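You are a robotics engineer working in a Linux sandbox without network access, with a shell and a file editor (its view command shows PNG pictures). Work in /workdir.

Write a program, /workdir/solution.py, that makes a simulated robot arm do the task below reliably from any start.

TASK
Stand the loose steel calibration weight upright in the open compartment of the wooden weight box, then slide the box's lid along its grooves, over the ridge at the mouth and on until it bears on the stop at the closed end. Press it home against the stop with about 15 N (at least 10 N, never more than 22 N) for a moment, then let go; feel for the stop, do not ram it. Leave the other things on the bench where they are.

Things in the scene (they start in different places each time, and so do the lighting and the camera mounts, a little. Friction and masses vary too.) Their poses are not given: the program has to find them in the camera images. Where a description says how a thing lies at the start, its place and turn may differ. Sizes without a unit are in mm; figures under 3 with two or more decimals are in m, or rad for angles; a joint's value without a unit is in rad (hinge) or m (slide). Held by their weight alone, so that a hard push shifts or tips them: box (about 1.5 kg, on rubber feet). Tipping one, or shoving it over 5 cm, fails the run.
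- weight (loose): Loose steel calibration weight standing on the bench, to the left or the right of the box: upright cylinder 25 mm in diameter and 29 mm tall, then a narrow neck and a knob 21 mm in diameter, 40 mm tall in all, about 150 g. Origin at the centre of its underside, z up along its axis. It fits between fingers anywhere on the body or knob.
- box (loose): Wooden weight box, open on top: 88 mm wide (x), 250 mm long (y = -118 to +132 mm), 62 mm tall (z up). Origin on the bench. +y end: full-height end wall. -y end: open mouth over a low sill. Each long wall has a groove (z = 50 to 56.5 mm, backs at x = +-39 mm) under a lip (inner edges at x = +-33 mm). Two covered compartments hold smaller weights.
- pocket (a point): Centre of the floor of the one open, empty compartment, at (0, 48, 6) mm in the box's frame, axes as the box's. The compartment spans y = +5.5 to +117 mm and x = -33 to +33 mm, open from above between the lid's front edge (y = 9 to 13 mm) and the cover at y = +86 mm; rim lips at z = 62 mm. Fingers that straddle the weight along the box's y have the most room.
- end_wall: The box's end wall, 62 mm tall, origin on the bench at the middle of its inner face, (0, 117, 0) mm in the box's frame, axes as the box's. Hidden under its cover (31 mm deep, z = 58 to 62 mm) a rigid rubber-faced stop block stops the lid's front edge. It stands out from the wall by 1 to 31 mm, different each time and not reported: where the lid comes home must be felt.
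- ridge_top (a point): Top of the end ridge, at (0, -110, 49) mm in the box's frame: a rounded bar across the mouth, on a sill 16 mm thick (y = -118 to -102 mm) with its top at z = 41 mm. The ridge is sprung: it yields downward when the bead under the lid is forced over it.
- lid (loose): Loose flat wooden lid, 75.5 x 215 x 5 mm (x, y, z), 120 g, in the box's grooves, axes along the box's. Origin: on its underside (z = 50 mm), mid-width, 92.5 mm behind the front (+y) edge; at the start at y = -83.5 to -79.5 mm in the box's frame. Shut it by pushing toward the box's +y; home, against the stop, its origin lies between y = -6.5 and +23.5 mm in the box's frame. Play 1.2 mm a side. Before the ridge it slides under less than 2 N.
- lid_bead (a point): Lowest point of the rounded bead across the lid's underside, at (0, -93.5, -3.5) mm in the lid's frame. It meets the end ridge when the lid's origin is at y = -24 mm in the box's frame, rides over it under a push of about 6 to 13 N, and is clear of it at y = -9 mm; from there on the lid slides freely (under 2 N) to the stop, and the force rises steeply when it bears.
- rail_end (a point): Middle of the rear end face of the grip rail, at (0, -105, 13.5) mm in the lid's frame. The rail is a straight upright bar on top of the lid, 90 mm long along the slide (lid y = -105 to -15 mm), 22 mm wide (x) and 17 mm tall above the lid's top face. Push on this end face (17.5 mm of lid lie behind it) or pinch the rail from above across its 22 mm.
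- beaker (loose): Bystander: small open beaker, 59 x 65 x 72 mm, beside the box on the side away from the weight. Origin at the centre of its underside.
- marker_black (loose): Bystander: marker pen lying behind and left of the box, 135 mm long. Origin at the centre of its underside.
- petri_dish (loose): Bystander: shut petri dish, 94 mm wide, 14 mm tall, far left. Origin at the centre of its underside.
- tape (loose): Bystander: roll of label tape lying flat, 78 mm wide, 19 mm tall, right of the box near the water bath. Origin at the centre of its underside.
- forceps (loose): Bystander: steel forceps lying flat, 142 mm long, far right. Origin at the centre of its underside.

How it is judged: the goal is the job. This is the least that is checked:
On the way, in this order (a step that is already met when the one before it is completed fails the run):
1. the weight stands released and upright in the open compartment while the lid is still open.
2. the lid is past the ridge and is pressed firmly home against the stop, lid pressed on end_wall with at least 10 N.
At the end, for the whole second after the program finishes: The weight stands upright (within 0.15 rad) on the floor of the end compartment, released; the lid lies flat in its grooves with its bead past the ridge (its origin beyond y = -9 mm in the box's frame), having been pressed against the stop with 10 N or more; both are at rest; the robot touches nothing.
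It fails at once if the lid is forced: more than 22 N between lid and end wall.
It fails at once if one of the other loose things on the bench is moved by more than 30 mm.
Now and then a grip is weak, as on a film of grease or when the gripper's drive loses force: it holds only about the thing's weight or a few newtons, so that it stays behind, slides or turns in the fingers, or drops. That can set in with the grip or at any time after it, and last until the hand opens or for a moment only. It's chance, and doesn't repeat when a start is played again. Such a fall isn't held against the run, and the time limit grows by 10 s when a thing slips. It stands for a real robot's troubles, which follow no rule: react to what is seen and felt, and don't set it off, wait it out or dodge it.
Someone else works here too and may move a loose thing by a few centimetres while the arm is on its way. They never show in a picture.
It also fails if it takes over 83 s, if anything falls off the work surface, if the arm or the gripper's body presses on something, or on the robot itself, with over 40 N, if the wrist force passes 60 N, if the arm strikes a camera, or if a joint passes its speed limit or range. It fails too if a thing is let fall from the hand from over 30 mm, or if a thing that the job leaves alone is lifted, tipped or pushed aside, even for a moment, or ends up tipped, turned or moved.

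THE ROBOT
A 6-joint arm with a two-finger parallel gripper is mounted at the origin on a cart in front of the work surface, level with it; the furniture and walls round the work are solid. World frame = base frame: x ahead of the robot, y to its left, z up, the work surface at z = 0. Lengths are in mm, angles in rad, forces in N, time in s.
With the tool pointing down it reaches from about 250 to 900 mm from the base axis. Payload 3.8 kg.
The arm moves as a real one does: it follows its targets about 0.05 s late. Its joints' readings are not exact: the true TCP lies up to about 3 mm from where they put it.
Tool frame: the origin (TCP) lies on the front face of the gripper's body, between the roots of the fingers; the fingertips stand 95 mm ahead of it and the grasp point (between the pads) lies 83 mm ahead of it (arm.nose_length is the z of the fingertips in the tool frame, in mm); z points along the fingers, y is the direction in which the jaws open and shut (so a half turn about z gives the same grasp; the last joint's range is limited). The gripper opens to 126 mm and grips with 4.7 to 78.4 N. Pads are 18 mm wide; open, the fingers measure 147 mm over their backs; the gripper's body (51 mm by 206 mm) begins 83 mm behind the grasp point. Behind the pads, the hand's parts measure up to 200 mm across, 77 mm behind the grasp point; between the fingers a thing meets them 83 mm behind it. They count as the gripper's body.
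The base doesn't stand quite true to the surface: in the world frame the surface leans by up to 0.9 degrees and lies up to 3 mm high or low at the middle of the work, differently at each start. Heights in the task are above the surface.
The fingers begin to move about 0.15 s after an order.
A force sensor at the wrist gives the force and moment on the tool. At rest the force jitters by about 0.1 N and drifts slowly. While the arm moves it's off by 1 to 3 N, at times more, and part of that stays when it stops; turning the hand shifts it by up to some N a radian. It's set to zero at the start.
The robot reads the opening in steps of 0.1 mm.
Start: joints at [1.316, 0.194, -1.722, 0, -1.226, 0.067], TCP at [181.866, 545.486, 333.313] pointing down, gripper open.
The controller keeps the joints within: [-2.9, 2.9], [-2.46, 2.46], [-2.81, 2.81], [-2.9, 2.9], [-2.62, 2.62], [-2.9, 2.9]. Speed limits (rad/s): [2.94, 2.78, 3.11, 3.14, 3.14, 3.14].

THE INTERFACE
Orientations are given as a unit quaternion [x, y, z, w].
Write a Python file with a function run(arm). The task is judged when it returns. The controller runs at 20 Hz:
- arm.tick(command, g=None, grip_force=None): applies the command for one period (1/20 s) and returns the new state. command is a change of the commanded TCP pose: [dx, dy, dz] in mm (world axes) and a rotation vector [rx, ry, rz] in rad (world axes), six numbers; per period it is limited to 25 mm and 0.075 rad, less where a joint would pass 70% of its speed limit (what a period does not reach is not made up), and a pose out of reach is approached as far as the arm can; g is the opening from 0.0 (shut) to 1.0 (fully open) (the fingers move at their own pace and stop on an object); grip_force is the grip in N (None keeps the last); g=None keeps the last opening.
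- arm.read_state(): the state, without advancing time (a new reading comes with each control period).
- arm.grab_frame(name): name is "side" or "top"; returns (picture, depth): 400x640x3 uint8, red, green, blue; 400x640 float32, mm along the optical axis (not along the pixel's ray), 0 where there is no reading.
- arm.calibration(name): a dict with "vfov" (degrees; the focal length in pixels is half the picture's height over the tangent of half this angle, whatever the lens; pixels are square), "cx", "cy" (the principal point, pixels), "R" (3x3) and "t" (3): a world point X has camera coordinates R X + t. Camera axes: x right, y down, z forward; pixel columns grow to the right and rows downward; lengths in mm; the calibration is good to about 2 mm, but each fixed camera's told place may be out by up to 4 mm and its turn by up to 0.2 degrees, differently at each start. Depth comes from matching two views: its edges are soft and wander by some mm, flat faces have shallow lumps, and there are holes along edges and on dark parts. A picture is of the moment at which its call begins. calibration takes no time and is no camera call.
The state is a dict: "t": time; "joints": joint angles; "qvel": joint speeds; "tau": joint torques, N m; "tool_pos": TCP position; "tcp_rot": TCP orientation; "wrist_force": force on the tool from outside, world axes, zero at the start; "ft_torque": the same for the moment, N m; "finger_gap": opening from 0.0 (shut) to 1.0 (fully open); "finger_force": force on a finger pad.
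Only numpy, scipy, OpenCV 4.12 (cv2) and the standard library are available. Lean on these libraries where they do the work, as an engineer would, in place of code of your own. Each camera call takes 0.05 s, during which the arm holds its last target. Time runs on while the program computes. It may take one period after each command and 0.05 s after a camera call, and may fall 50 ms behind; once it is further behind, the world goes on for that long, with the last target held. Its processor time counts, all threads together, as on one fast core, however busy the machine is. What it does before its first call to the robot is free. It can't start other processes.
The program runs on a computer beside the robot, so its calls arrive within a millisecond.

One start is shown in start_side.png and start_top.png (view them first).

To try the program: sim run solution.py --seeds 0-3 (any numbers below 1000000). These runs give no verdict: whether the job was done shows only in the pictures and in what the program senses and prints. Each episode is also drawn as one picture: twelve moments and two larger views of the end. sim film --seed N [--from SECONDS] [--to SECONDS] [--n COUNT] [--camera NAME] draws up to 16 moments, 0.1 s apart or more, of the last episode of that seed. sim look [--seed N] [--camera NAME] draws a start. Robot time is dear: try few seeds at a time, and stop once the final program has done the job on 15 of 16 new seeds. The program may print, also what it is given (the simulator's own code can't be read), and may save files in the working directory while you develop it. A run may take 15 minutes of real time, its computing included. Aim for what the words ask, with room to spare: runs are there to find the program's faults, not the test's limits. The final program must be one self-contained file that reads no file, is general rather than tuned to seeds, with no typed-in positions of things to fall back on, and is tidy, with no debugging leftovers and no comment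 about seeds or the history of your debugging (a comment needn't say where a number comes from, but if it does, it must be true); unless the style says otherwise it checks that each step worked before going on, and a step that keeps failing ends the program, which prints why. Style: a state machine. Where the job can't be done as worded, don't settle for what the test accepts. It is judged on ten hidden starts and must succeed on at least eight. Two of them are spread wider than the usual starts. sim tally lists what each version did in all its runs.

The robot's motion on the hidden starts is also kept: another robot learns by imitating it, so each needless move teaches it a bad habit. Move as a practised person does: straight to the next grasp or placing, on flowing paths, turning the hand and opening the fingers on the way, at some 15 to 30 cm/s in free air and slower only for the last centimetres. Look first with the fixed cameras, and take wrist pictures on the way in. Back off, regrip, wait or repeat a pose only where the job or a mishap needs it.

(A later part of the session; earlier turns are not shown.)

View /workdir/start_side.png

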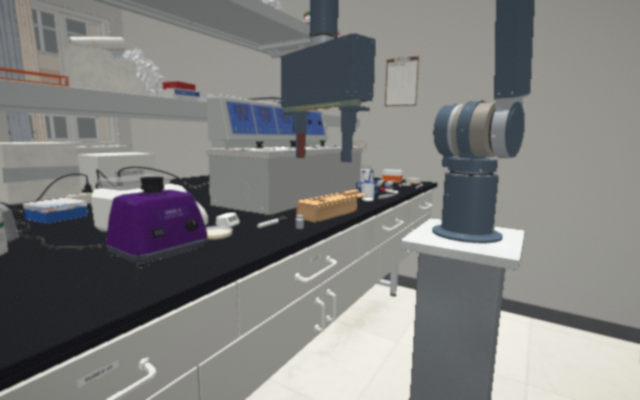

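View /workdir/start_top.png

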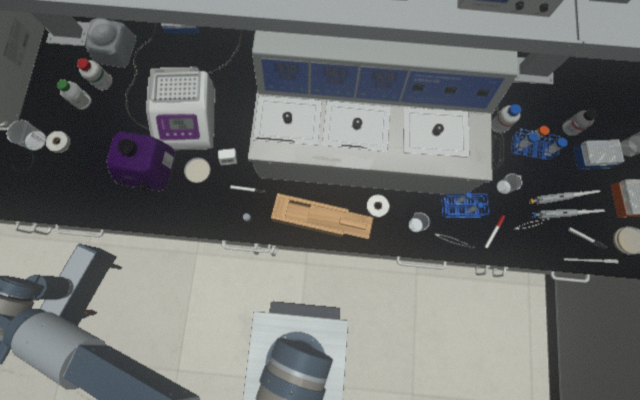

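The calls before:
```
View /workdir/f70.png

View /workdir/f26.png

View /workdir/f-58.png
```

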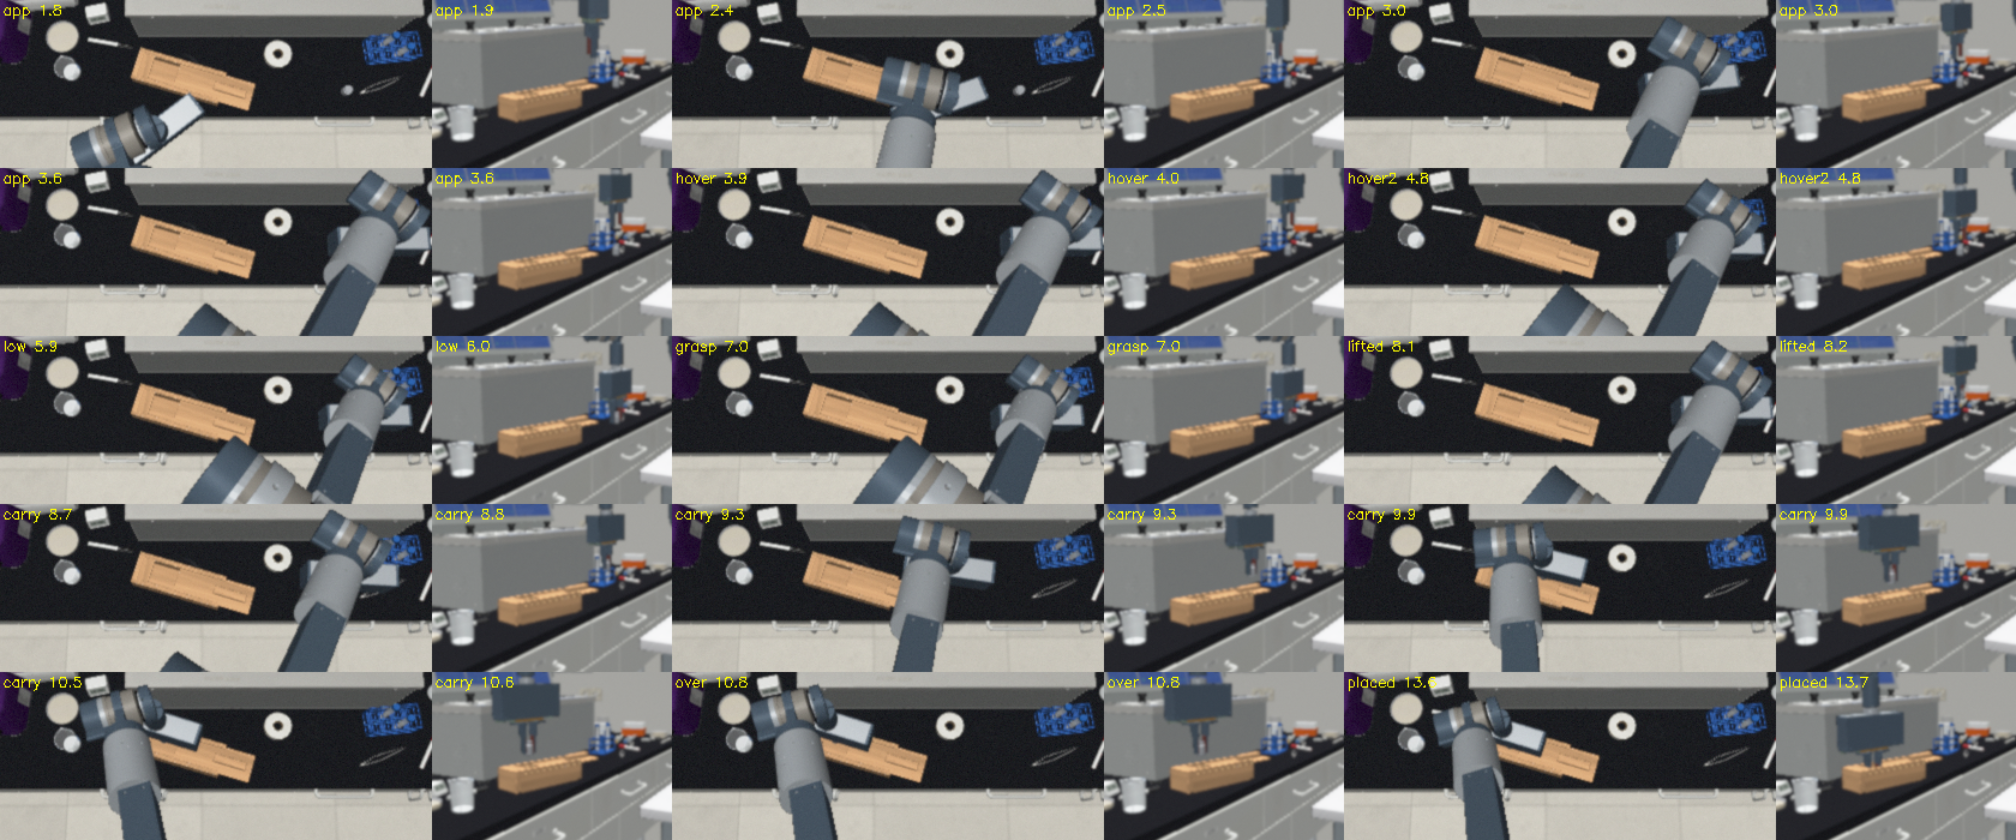

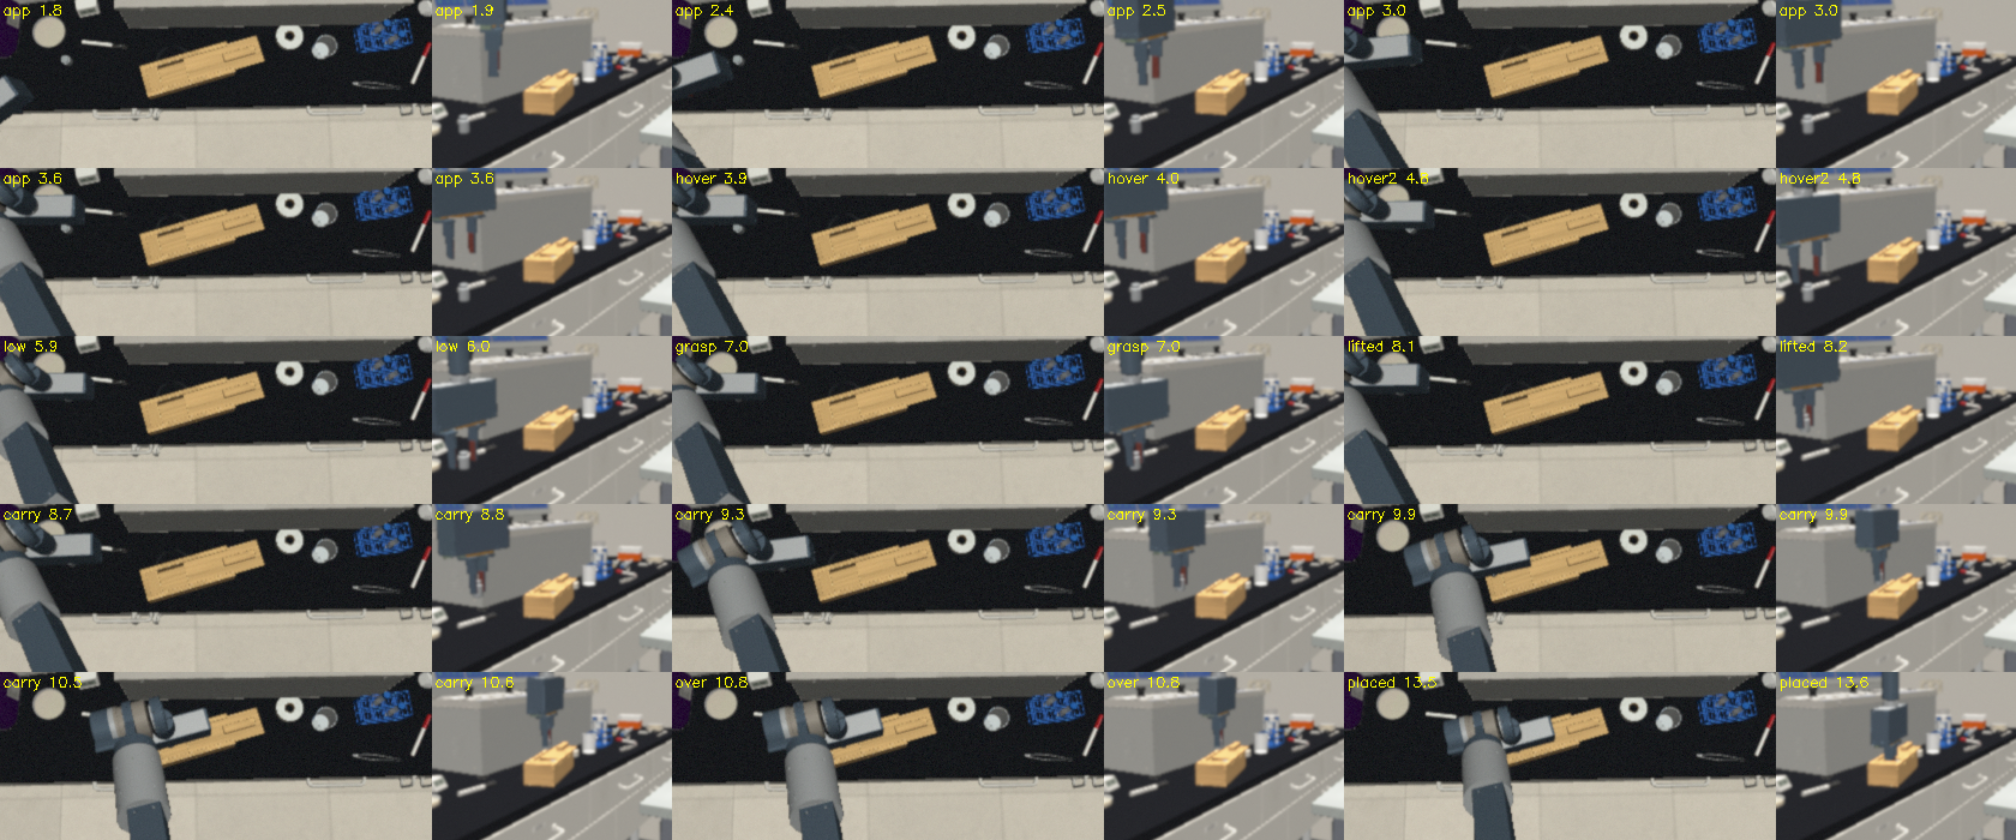

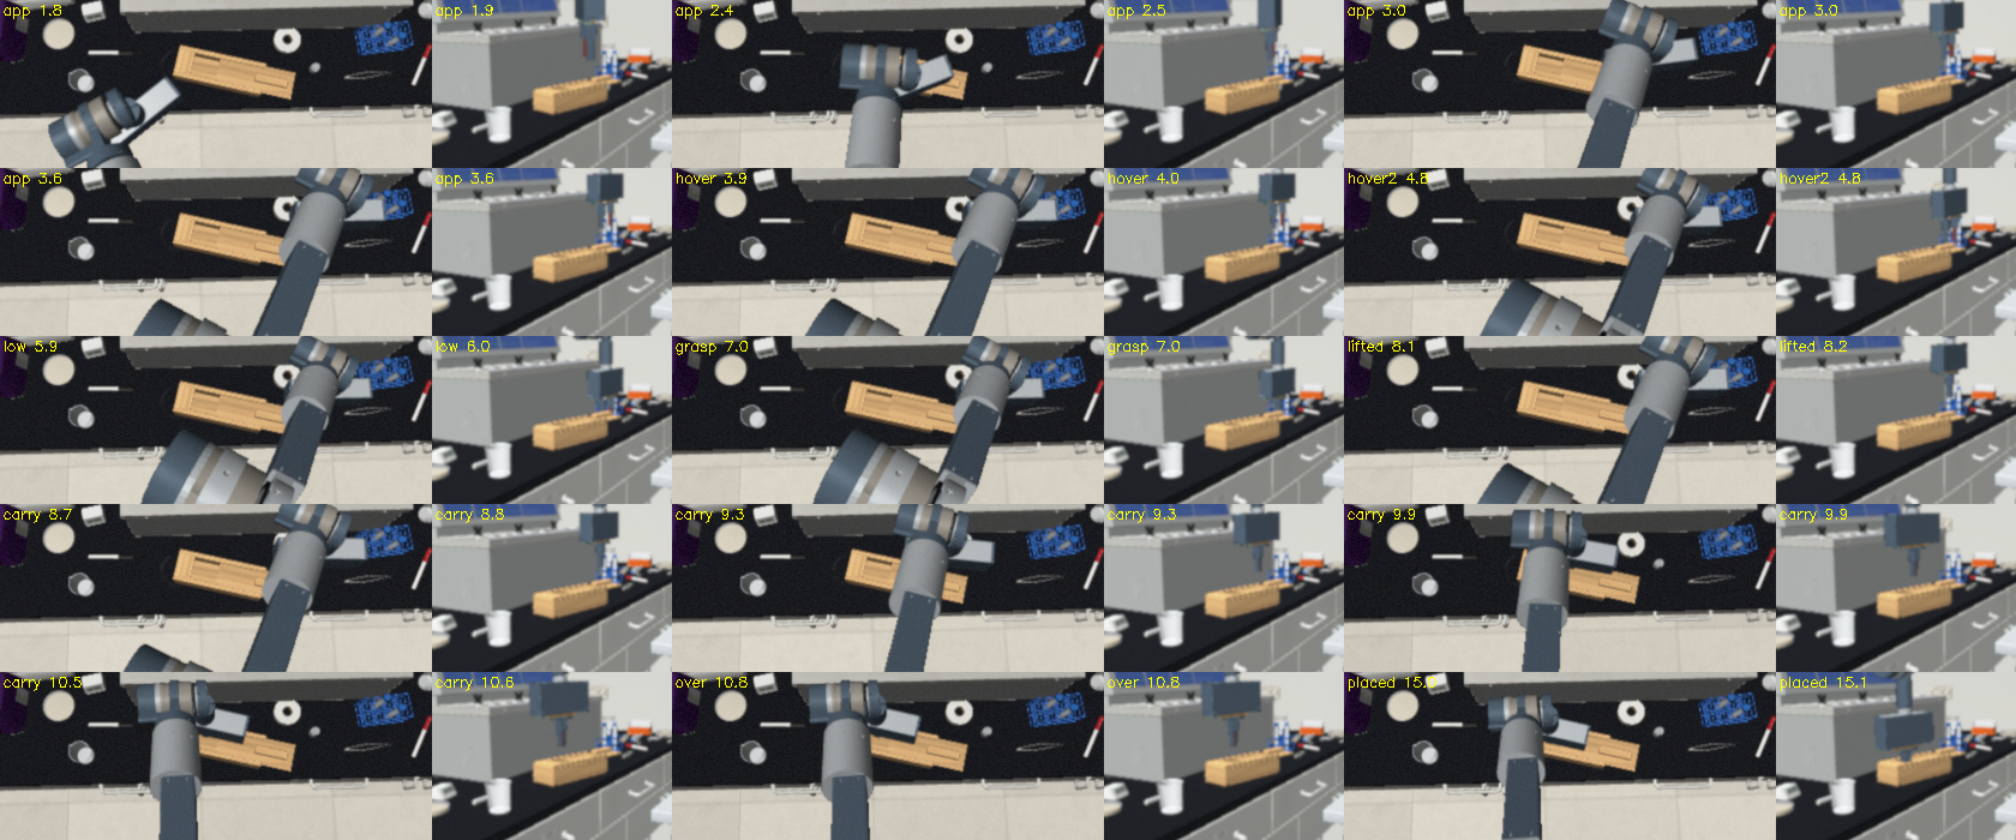

